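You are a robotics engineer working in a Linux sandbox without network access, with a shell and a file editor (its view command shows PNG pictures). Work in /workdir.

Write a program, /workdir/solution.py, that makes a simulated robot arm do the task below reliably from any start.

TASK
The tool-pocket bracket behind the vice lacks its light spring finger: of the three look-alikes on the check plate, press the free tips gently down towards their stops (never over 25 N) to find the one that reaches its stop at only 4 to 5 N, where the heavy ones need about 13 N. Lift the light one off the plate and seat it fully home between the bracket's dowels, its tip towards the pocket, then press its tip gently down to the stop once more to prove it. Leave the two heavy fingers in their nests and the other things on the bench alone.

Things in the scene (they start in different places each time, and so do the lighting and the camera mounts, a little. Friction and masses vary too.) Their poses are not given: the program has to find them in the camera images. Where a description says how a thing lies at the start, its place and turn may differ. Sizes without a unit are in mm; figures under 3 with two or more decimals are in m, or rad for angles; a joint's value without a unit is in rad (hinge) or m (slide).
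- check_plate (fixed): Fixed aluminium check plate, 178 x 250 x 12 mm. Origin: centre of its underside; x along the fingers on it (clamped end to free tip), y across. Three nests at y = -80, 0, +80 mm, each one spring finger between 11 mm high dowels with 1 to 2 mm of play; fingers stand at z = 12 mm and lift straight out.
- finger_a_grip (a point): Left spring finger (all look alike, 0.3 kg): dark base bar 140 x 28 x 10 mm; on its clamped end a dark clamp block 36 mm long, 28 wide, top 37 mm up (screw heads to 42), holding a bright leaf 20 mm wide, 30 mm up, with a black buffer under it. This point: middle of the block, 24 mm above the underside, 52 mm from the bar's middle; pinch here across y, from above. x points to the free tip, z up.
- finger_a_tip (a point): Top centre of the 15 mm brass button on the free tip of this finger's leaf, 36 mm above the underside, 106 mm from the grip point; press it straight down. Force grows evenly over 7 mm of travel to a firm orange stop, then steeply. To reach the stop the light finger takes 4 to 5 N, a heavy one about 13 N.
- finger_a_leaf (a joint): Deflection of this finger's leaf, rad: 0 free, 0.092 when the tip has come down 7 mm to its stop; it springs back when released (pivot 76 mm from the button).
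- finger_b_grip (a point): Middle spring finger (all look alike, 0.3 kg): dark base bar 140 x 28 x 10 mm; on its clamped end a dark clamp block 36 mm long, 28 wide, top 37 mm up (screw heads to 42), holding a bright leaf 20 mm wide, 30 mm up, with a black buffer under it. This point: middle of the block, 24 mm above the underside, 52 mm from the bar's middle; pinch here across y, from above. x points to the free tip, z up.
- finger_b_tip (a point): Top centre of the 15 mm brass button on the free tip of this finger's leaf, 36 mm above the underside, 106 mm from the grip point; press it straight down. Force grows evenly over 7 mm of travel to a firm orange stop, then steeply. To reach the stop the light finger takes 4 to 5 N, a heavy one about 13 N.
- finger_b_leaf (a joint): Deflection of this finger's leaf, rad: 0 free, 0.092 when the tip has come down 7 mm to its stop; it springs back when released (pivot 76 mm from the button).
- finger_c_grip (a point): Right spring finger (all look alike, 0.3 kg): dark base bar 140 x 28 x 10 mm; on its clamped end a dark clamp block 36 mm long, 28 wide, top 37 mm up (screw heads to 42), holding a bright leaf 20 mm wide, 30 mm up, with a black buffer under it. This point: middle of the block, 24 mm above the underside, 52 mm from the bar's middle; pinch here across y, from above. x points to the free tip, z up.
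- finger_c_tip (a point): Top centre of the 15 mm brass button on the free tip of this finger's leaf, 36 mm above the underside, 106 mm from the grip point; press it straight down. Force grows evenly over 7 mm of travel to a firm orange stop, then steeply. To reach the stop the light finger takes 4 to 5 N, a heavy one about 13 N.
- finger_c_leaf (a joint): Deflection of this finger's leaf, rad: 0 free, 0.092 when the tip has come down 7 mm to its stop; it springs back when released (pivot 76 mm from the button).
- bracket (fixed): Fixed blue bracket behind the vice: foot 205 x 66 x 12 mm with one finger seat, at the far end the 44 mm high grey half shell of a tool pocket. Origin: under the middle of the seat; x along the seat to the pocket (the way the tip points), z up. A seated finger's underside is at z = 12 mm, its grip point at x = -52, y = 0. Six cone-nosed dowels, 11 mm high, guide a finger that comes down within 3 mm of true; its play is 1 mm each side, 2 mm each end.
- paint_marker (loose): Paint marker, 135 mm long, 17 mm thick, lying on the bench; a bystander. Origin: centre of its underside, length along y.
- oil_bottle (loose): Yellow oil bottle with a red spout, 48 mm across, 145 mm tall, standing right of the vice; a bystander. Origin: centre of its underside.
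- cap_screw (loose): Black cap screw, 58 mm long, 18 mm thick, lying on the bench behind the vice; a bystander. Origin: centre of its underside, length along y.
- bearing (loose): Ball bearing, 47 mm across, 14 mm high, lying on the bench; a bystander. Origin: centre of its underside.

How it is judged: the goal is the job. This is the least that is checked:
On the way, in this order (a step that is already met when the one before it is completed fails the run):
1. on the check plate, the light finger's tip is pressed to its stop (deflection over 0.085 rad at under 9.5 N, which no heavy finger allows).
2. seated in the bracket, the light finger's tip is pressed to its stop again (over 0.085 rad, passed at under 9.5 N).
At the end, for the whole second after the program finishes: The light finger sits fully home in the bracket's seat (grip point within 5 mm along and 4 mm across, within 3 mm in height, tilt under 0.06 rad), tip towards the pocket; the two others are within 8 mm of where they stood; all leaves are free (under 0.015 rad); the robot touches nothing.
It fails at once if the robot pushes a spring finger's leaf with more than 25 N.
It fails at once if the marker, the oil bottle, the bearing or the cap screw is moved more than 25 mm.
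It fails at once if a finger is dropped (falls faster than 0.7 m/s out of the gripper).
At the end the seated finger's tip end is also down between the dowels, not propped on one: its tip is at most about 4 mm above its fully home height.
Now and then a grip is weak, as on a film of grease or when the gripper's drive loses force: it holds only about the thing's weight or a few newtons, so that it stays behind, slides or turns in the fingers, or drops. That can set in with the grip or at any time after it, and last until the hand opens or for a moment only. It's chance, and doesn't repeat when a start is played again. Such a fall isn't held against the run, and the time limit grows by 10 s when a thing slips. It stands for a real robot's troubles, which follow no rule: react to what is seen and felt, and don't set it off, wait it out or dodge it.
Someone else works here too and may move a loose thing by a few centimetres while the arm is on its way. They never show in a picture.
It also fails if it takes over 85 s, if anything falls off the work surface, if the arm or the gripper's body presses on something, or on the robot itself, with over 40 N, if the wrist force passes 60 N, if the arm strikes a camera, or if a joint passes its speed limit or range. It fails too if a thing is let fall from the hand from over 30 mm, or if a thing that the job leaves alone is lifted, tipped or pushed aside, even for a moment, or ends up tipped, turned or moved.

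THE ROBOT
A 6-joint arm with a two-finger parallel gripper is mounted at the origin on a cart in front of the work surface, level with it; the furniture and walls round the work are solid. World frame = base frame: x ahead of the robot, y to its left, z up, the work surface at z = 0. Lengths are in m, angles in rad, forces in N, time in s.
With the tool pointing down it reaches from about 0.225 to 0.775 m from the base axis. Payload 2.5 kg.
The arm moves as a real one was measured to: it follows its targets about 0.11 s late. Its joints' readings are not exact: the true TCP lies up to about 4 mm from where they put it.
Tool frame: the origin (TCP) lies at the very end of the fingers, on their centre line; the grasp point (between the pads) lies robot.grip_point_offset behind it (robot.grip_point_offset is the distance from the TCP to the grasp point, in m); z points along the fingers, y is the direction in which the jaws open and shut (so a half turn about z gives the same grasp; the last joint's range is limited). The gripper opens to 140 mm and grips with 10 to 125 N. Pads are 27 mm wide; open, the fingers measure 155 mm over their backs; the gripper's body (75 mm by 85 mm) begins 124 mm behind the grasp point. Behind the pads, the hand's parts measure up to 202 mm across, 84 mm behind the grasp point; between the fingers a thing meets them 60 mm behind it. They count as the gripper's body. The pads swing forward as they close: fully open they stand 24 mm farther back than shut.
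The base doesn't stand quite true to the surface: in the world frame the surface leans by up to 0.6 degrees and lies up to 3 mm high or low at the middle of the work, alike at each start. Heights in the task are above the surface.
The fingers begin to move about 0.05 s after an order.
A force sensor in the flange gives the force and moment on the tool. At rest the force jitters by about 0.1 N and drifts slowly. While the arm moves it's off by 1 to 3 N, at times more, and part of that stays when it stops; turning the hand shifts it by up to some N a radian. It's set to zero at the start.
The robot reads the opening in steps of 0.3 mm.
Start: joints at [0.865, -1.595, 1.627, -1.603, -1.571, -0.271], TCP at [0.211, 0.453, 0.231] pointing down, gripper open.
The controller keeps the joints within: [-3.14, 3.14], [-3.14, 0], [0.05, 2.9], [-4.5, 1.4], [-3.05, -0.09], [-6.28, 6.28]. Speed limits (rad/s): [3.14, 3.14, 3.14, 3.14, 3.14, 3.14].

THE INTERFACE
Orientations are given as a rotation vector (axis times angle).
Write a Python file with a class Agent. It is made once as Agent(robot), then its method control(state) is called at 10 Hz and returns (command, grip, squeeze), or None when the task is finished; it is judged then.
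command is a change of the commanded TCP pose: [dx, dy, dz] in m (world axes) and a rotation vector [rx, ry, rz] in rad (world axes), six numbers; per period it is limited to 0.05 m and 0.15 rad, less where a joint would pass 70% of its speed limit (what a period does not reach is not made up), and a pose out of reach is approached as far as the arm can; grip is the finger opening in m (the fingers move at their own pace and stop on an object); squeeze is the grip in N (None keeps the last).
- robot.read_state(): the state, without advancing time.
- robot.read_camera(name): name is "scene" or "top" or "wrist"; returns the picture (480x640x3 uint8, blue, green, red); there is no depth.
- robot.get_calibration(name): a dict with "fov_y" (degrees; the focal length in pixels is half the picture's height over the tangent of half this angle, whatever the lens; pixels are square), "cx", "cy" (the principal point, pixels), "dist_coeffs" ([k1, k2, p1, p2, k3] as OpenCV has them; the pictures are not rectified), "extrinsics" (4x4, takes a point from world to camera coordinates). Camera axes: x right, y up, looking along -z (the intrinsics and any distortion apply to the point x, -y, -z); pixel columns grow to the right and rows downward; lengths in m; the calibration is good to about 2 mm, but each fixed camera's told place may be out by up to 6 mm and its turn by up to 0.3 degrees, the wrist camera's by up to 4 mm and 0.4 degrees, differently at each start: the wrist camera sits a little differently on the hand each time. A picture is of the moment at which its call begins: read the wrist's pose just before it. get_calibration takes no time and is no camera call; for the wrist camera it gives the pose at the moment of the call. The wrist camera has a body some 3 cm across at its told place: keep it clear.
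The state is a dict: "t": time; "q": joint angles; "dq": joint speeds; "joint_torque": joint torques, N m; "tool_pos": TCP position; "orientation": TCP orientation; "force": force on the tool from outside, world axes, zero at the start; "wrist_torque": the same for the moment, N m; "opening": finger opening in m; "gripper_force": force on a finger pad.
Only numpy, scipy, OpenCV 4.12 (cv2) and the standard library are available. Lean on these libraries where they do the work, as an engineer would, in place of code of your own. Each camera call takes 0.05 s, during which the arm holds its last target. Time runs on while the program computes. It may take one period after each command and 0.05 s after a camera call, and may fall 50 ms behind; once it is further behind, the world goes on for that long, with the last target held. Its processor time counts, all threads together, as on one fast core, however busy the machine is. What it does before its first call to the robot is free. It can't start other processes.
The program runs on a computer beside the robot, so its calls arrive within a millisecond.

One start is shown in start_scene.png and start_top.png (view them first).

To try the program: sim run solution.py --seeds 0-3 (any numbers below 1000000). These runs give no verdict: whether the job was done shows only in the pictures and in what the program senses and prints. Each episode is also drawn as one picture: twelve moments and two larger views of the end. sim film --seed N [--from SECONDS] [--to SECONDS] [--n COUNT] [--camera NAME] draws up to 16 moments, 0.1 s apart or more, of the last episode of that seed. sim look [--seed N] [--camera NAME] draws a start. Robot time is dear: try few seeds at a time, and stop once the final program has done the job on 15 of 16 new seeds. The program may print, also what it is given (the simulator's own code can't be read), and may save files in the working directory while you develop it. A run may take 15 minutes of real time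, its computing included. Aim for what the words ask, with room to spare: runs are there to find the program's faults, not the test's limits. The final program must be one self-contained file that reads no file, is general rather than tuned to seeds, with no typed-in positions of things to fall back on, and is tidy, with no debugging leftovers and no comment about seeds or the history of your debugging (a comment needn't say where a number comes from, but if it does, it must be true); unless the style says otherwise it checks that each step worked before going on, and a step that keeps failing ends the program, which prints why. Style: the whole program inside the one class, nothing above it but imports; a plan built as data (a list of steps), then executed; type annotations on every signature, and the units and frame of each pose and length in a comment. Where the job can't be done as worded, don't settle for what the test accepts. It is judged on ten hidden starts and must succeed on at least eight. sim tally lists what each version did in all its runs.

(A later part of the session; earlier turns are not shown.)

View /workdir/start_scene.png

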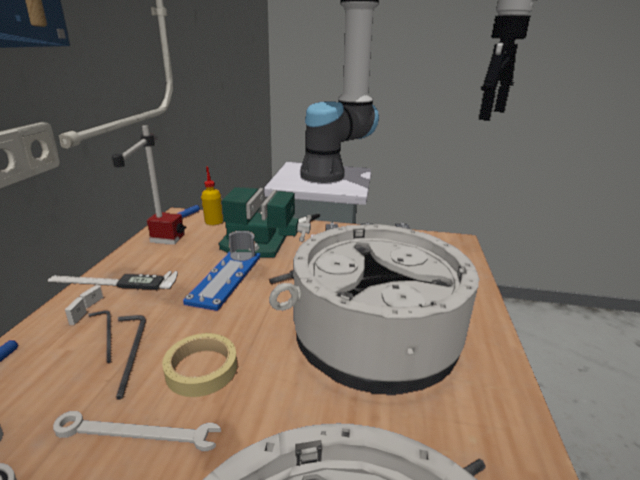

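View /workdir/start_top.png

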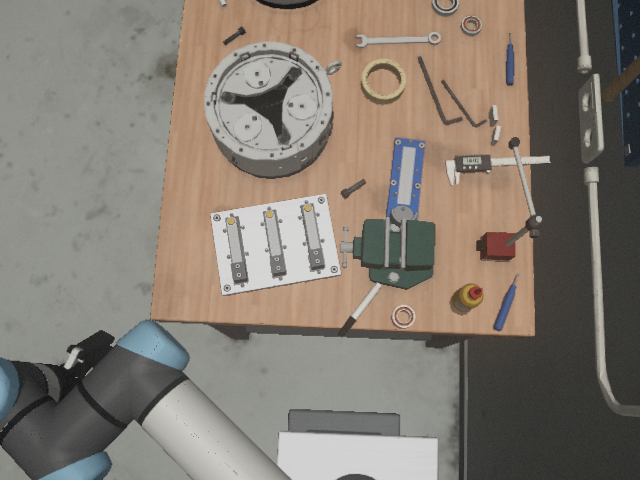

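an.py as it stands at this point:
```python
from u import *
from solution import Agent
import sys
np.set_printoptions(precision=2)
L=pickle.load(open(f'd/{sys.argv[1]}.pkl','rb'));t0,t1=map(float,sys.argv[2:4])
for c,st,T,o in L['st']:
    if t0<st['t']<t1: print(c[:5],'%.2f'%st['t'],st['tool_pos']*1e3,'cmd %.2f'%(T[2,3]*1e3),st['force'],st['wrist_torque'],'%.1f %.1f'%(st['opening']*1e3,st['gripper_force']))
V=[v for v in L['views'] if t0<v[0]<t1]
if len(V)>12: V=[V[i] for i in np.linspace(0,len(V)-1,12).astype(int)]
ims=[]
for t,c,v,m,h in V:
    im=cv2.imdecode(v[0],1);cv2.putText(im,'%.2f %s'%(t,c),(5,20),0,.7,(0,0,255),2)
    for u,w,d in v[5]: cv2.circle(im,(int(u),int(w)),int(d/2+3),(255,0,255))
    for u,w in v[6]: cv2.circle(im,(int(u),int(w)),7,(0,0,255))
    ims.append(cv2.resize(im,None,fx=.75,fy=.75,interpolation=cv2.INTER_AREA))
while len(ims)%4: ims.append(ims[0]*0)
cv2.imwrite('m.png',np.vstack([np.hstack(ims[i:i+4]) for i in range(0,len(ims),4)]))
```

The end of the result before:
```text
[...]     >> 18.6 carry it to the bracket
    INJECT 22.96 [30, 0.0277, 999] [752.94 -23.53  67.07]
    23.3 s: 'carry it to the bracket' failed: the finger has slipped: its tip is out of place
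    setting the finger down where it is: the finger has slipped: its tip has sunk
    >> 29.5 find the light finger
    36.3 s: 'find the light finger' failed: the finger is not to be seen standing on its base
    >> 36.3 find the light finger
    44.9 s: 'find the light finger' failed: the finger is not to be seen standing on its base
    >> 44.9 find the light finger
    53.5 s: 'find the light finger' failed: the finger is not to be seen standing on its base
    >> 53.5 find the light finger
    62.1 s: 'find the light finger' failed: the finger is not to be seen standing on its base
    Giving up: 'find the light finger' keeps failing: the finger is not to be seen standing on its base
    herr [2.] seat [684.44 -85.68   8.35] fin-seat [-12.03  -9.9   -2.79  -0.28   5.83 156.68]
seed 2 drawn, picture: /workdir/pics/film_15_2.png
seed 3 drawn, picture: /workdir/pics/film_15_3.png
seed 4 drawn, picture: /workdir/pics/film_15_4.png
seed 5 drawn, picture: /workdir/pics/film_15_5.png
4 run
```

```bash
cd /workdir; python3 an.py 842247 20.9 36 | awk 'NR%3==0' ; cp m.png m1.png; python3 an.py 603467 22.2 27 >/dev/null; cp m.png m2.png;  python3 an.py 999129 20.8 33 | awk 'NR%3==0'; cp m.png m3.png; python3 an.py 866512 22.8 36 | awk 'NR%3==0 && NR<70'; cp m.png m4.png
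```

View /workdir/m1.png

View /workdir/m2.png

View /workdir/m3.png

View /workdir/m4.png

```text
carry 21.32 [509.79 291.11  68.98] cmd 69.15 [-3.62  2.71 -2.66] [0.48 0.36 0.01] 25.1 69.7
carry 21.68 [525.15 271.62  68.69] cmd 70.70 [-1.99 -0.66 -3.99] [ 0.13  0.14 -0.02] 25.1 69.7
carry 22.12 [525.03 271.61  76.05] cmd 90.86 [-1.64 -0.6  -4.77] [ 0.12  0.17 -0.03] 25.1 69.7
carry 22.57 [525.24 271.67  95.11] cmd 97.07 [-1.99 -1.81 -4.84] [0.13 0.14 0.  ] 25.1 69.7
carry 23.02 [524.52 252.58  96.64] cmd 97.07 [-2.46  0.94 -3.33] [0.49 0.15 0.  ] 25.1 69.7
carry 23.48 [524.08 172.89  96.7 ] cmd 97.07 [-1.69  1.95 -3.71] [ 0.43  0.29 -0.01] 25.1 69.7
carry 23.93 [532.36 117.34  96.64] cmd 97.07 [-1.63 -1.11 -4.52] [ 0.    0.19 -0.02] 25.1 69.7
carry 24.27 [533.06 113.39  96.28] cmd 93.07 [-0.89 -0.84 -3.57] [ 0.03  0.18 -0.01] 25.1 69.7
carry 24.57 [533.   113.39  90.68] cmd 87.08 [-0.84 -1.51 -3.54] [ 0.02  0.2  -0.01] 25.1 69.7
carry 24.88 [532.99 113.39  84.68] cmd 81.08 [-0.86 -1.47 -3.12] [ 0.02  0.2  -0.01] 25.1 69.7
carry 25.18 [532.98 113.4   78.68] cmd 75.09 [-0.93 -0.96 -4.86] [ 0.04  0.2  -0.01] 25.1 69.7
carry 25.48 [532.98 113.4   72.7 ] cmd 69.09 [-2.54 -1.11 -3.54] [ 0.02  0.19 -0.03] 25.1 69.7
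carry 25.77 [532.98 113.39  66.7 ] cmd 63.10 [-1.49 -1.36 -3.68] [ 0.03  0.19 -0.02] 25.1 69.7
carry 26.07 [532.98 113.4   60.71] cmd 57.10 [-1.01 -1.53 -3.65] [ 0.02  0.19 -0.01] 25.1 69.7
carry 26.38 [532.97 113.4   54.72] cmd 51.11 [-1.75 -1.46 -4.16] [ 0.03  0.19 -0.03] 25.1 69.7
carry 26.68 [532.98 113.4   48.72] cmd 45.11 [-1.44 -1.84 -4.  ] [ 0.03  0.2  -0.03] 25.1 69.7
carry 26.98 [532.96 113.39  42.72] cmd 39.12 [-2.14 -1.61 -4.08] [ 0.03  0.19 -0.03] 25.1 69.7
carry 27.27 [532.97 113.4   36.74] cmd 33.12 [-1.52 -1.25 -4.16] [ 0.02  0.2  -0.02] 25.1 69.7
carry 27.57 [532.96 113.39  30.74] cmd 27.13 [-1.15 -1.99 -4.14] [ 0.02  0.2  -0.01] 25.1 69.7
carry 27.88 [533.43 113.35  28.8 ] cmd 28.94 [-0.79 -1.29 -0.78] [-0.04 -0.37 -0.01] 27.5 13.9
carry 28.18 [533.22 113.37  28.65] cmd 26.08 [-2.16 -0.88  0.2 ] [-0.    0.12 -0.02] 27.5 12.6
carry 28.48 [533.16 113.4   24.64] cmd 21.78 [-1.3  -0.89  0.12] [ 0.01  0.08 -0.  ] 27.5 12.5
carry 28.77 [533.19 113.39  20.33] cmd 17.48 [-1.91 -1.02  0.32] [ 0.    0.07 -0.01] 27.5 12.5
carry 29.07 [533.21 113.39  16.03] cmd 13.18 [-1.8  -1.33  0.01] [-0.    0.07 -0.01] 27.5 12.5
carry 29.38 [533.24 113.39  11.73] cmd 8.88 [-2.27 -0.74  0.52] [-0.01  0.06 -0.03] 27.5 12.4
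carry 29.68 [533.27 113.39   7.43] cmd 4.58 [-2.69 -1.15  0.26] [-0.01  0.07 -0.01] 27.5 12.4
carry 29.98 [533.9  113.41   4.7 ] cmd 4.73 [-5.86 -1.   13.26] [-0.01  1.18 -0.07] 27.5 13.4
carry 30.27 [533.39 113.4    4.73] cmd 8.19 [-1.61 -1.44  0.2 ] [ 0.02 -0.   -0.03] 44.1 0.0
carry 30.57 [533.14 113.39  19.8 ] cmd 46.27 [-0.96 -1.91 -1.56] [ 0.03  0.01 -0.02] 44.1 0.0
find  30.88 [533.23 113.45  49.56] cmd 63.24 [-1.22 -1.47 -0.18] [ 0.04 -0.02 -0.01] 51.2 0.0
find  31.18 [523.52 114.57  72.  ] cmd 76.75 [-1.94 -1.47  0.23] [ 0.04  0.03 -0.02] 51.9 0.0
find  31.52 [521.19 115.69  76.94] cmd 81.01 [-0.7  -0.76 -0.95] [-0.04  0.   -0.01] 51.9 0.0
find  31.82 [524.67 143.51  83.79] cmd 85.27 [-0.58 -0.51 -0.12] [ 0.14 -0.02 -0.01] 51.9 0.0
find  32.17 [525.41 149.25  84.85] cmd 76.04 [-1.9  -0.4  -0.11] [ 0.06 -0.01 -0.02] 51.9 0.0
find  32.48 [526.14 126.47  65.38] cmd 55.27 [-1.74 -1.29 -0.  ] [-0.05 -0.   -0.03] 51.9 0.0
grip  32.77 [526.45 114.55  55.31] cmd 53.83 [-1.3  -0.76  0.48] [-0.   -0.01 -0.02] 51.9 0.0
grip  33.12 [532.11 113.83  50.12] cmd 44.33 [-2.04 -1.41 -0.89] [ 0.02 -0.04 -0.02] 51.9 0.0
grip  33.42 [534.32 113.58  40.62] cmd 33.08 [-1.34 -0.77 -0.5 ] [ 0.02  0.   -0.02] 51.9 0.0
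grip  33.73 [534.41 113.57  29.38] cmd 21.83 [-1.57 -1.82  0.16] [ 0.02  0.01 -0.02] 51.9 0.0
grip  34.02 [534.49 113.56  18.13] cmd 10.58 [-0.83 -1.47 -0.22] [ 0.02  0.01 -0.01] 51.9 0.0
grip  34.33 [534.56 113.55   6.88] cmd 3.08 [-0.96 -0.89  0.55] [ 0.02  0.01 -0.01] 51.9 0.0
grip  34.62 [535.04 115.9    4.17] cmd 3.08 [-4.8  22.76 24.73] [8.18 1.03 0.23] 42.4 12.2
carry 34.98 [535.59 114.04   4.6 ] cmd 9.80 [0.13 1.41 6.56] [ 0.7  -0.55  0.06] 25.4 69.6
carry 35.42 [534.01 113.56  19.45] cmd 43.38 [-2.18 -0.95 -5.6 ] [ 0.05  0.28 -0.02] 25.4 68.5
carry 35.77 [533.84 113.57  32.92] cmd 31.32 [-0.61 -0.98 -4.62] [ 0.02  0.3  -0.02] 25.4 68.5
carry 21.24 [641.95  73.67  67.16] cmd 67.54 [-0.46 20.28  5.02] [ 4.61  0.98 -0.18] 27.8 7.0
carry 21.59 [659.82  61.2   67.32] cmd 69.22 [ 3.68  5.09 -0.73] [ 0.26 -0.   -0.08] 27.8 6.2
carry 22.04 [659.6   61.14  75.1 ] cmd 82.73 [ 4.86  4.87 -4.86] [ 0.14 -0.12 -0.07] 27.8 6.0
carry 22.39 [659.85  61.19  82.02] cmd 78.77 [ 4.5   5.06 -0.84] [ 0.39 -0.06 -0.08] 27.8 6.2
carry 22.69 [659.85  61.33  80.2 ] cmd 80.81 [ 4.22  3.88 -4.02] [ 0.18 -0.12 -0.07] 27.8 6.0
carry 22.99 [659.86  61.37  80.15] cmd 77.82 [ 4.04  4.9  -1.84] [ 0.35 -0.03 -0.09] 27.8 6.1
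carry 23.29 [660.11  61.47  76.41] cmd 73.33 [3.83 5.56 1.66] [ 0.45 -0.13 -0.05] 27.8 6.4
carry 23.59 [660.07  61.44  71.88] cmd 68.84 [4.28 4.99 0.47] [ 0.4  -0.13 -0.06] 27.8 6.3
carry 23.89 [660.05  61.43  67.36] cmd 64.35 [3.79 5.19 0.69] [ 0.4  -0.13 -0.06] 27.8 6.2
carry 24.19 [660.02  61.41  62.85] cmd 59.87 [4.51 4.88 0.35] [ 0.37 -0.11 -0.05] 27.8 6.2
carry 24.49 [660.01  61.39  58.33] cmd 55.38 [ 4.21  5.12 -0.85] [ 0.35 -0.14 -0.07] 27.8 6.1
carry 24.79 [659.99  61.37  53.83] cmd 50.89 [4.78 5.05 0.11] [ 0.33 -0.14 -0.06] 27.8 6.1
carry 25.09 [659.97  61.36  49.32] cmd 46.41 [ 4.45  4.74 -0.49] [ 0.32 -0.14 -0.06] 27.8 6.0
carry 25.39 [659.96  61.34  44.82] cmd 41.92 [ 3.63  4.69 -0.79] [ 0.31 -0.13 -0.06] 27.8 6.0
carry 25.69 [659.94  61.33  40.32] cmd 37.43 [ 4.89  4.89 -0.65] [ 0.32 -0.15 -0.06] 27.8 5.9
carry 25.99 [659.94  61.32  35.83] cmd 32.95 [ 3.95  5.24 -0.2 ] [ 0.32 -0.13 -0.06] 27.8 5.9
carry 26.29 [659.92  61.3   31.33] cmd 28.46 [ 4.58  4.88 -1.57] [ 0.29 -0.14 -0.06] 27.8 5.9
carry 26.59 [659.97  61.26  26.91] cmd 23.97 [4.1  4.34 2.24] [ 0.16 -0.01 -0.07] 27.8 6.1
carry 26.89 [660.42  61.23  23.01] cmd 19.48 [4.07 6.06 5.35] [ 0.35 -0.25 -0.05] 27.8 6.4
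carry 27.19 [660.74  61.23  18.74] cmd 15.00 [6.56 5.62 5.58] [ 0.24 -0.83  0.01] 27.8 6.4
carry 27.49 [659.88  61.24  13.36] cmd 10.51 [ 4.38  4.65 -0.73] [ 0.26 -0.11 -0.07] 27.8 5.9
carry 27.79 [661.4   61.34  11.43] cmd 11.46 [ 5.56  5.1  12.58] [ 0.6  -0.24 -0.16] 27.8 14.8
carry 28.09 [661.22  61.29  12.01] cmd 14.92 [4.41 3.98 5.03] [ 0.18 -0.23 -0.06] 44.1 2.3
carry 28.39 [660.52  61.33  26.45] cmd 53.00 [ 4.14  3.21 -0.16] [ 0.12 -0.09 -0.06] 44.1 0.0
find  28.69 [660.95  61.8   56.39] cmd 71.45 [3.93 3.02 0.66] [ 0.09 -0.11 -0.06] 51.2 0.0
find  28.99 [662.19  73.41  74.4 ] cmd 75.19 [3.6  5.17 0.29] [ 0.2  -0.11 -0.05] 51.9 0.0
find  29.34 [655.73  74.67  76.89] cmd 84.41 [ 4.71  3.41 -0.72] [ 0.1  -0.27 -0.06] 51.9 0.0
find  29.64 [628.29  77.95  85.59] cmd 85.73 [ 3.94  3.74 -0.54] [ 0.14 -0.04 -0.06] 51.9 0.0
find  29.99 [627.61  77.87  85.34] cmd 76.50 [ 4.33  3.41 -0.2 ] [ 0.13 -0.1  -0.06] 51.9 0.0
find  30.29 [649.92  73.23  66.05] cmd 55.73 [ 3.84  4.52 -0.8 ] [ 0.12 -0.18 -0.06] 51.9 0.0
grip  30.59 [661.43  70.77  55.68] cmd 54.28 [3.91 4.77 0.04] [ 0.16 -0.13 -0.07] 51.9 0.0
grip  30.94 [661.25  65.02  50.44] cmd 44.71 [ 4.44  3.44 -0.35] [ 0.1  -0.12 -0.06] 51.9 0.0
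grip  31.24 [661.17  62.8   41.  ] cmd 33.46 [4.34 3.4  0.22] [ 0.13 -0.13 -0.06] 51.9 0.0
grip  31.54 [661.16  62.79  29.76] cmd 22.21 [4.25 3.25 0.86] [ 0.12 -0.11 -0.06] 51.9 0.0
grip  31.84 [661.16  62.78  18.5 ] cmd 10.96 [4.34 3.52 0.24] [ 0.13 -0.12 -0.06] 51.9 0.0
grip  32.14 [662.56  62.73   9.52] cmd 9.52 [-4.23  5.32 44.5 ] [ 0.65  3.54 -0.09] 52.2 22.6
grip  32.44 [663.99  62.78  11.56] cmd 9.52 [ 3.61  5.66 17.94] [ 0.56  0.37 -0.08] 44.1 9.5
grip  32.74 [662.43  62.76  14.56] cmd 40.68 [ 4.58  4.44 -0.89] [ 0.14 -0.1  -0.06] 44.1 0.0
carry 23.11 [753.98 -39.09  67.09] cmd 67.70 [ 1.4  -3.35 -4.02] [-0.08 -0.2  -0.12] 27.8 8.1
carry 23.51 [746.57 -66.89  67.39] cmd 67.70 [ 0.18 -4.   -2.33] [-0.32 -0.1  -0.08] 27.8 6.3
carry 23.91 [746.3  -66.82  70.13] cmd 85.54 [-0.51 -3.91 -4.2 ] [-0.25  0.01 -0.12] 27.8 6.2
carry 24.31 [746.5  -66.88  85.07] cmd 83.54 [-0.13 -4.51 -3.56] [-0.3  -0.04 -0.13] 27.8 6.2
carry 24.61 [746.68 -66.89  81.51] cmd 77.55 [ 0.55 -3.75 -1.13] [-0.24 -0.09 -0.14] 27.8 6.4
carry 24.91 [746.65 -66.89  75.49] cmd 71.56 [ 0.96 -4.   -1.18] [-0.21 -0.1  -0.11] 27.8 6.4
carry 25.21 [746.64 -66.88  69.47] cmd 65.58 [ 1.08 -4.54 -0.84] [-0.25 -0.12 -0.13] 27.8 6.3
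carry 25.51 [746.63 -66.89  63.47] cmd 59.59 [ 0.46 -3.87 -0.67] [-0.24 -0.08 -0.13] 27.8 6.2
carry 25.81 [746.61 -66.88  57.45] cmd 53.60 [-0.26 -4.28 -0.85] [-0.26 -0.04 -0.14] 27.8 6.2
carry 26.11 [746.6  -66.88  51.46] cmd 47.61 [ 0.3  -3.92 -0.97] [-0.24 -0.08 -0.11] 27.8 6.1
carry 26.41 [746.59 -66.87  45.46] cmd 41.62 [ 0.98 -3.63 -1.16] [-0.24 -0.11 -0.1 ] 27.8 6.1
carry 26.71 [746.58 -66.88  39.45] cmd 35.63 [-0.01 -3.71 -1.  ] [-0.24 -0.07 -0.11] 27.8 6.0
carry 27.01 [746.71 -66.93  34.64] cmd 35.85 [-0.57 -3.68  1.26] [-0.26  0.3  -0.1 ] 27.8 6.3
carry 27.31 [746.61 -66.9   35.53] cmd 34.36 [ 0.05 -3.95 -2.2 ] [-0.24  0.01 -0.1 ] 27.8 5.9
carry 27.61 [747.   -66.95  33.21] cmd 29.91 [ 0.62 -4.01  2.36] [-0.16 -0.05 -0.12] 27.8 6.3
carry 27.91 [747.08 -66.95  28.86] cmd 25.45 [ 0.67 -4.15  2.9 ] [-0.15 -0.21 -0.15] 27.8 6.4
carry 28.21 [747.18 -66.93  24.5 ] cmd 21.00 [ 1.26 -3.56  3.21] [-0.1  -0.43 -0.15] 27.8 6.5
carry 28.51 [747.28 -66.92  20.14] cmd 16.55 [ 1.99 -3.81  4.15] [-0.07 -0.69 -0.16] 27.8 6.6
carry 28.81 [747.48 -66.89  19.26] cmd 19.33 [-1.03 -5.15 -0.  ] [-0.78  0.15 -0.16] 37.6 1.0
carry 29.11 [747.29 -67.03  19.82] cmd 33.18 [-0.75 -4.81 -1.71] [-0.42  0.04 -0.12] 44.1 0.8
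carry 29.41 [747.6  -67.01  49.07] cmd 64.33 [-0.6  -4.65 -0.07] [-0.25  0.03 -0.14] 44.1 0.0
find  29.71 [751.09 -66.26  67.41] cmd 75.51 [-1.87 -4.27 -0.49] [-0.27  0.12 -0.14] 51.9 0.0
find  30.01 [760.3  -64.57  75.42] cmd 75.51 [-0.24 -4.49  0.26] [-0.26  0.   -0.14] 51.9 0.0
```

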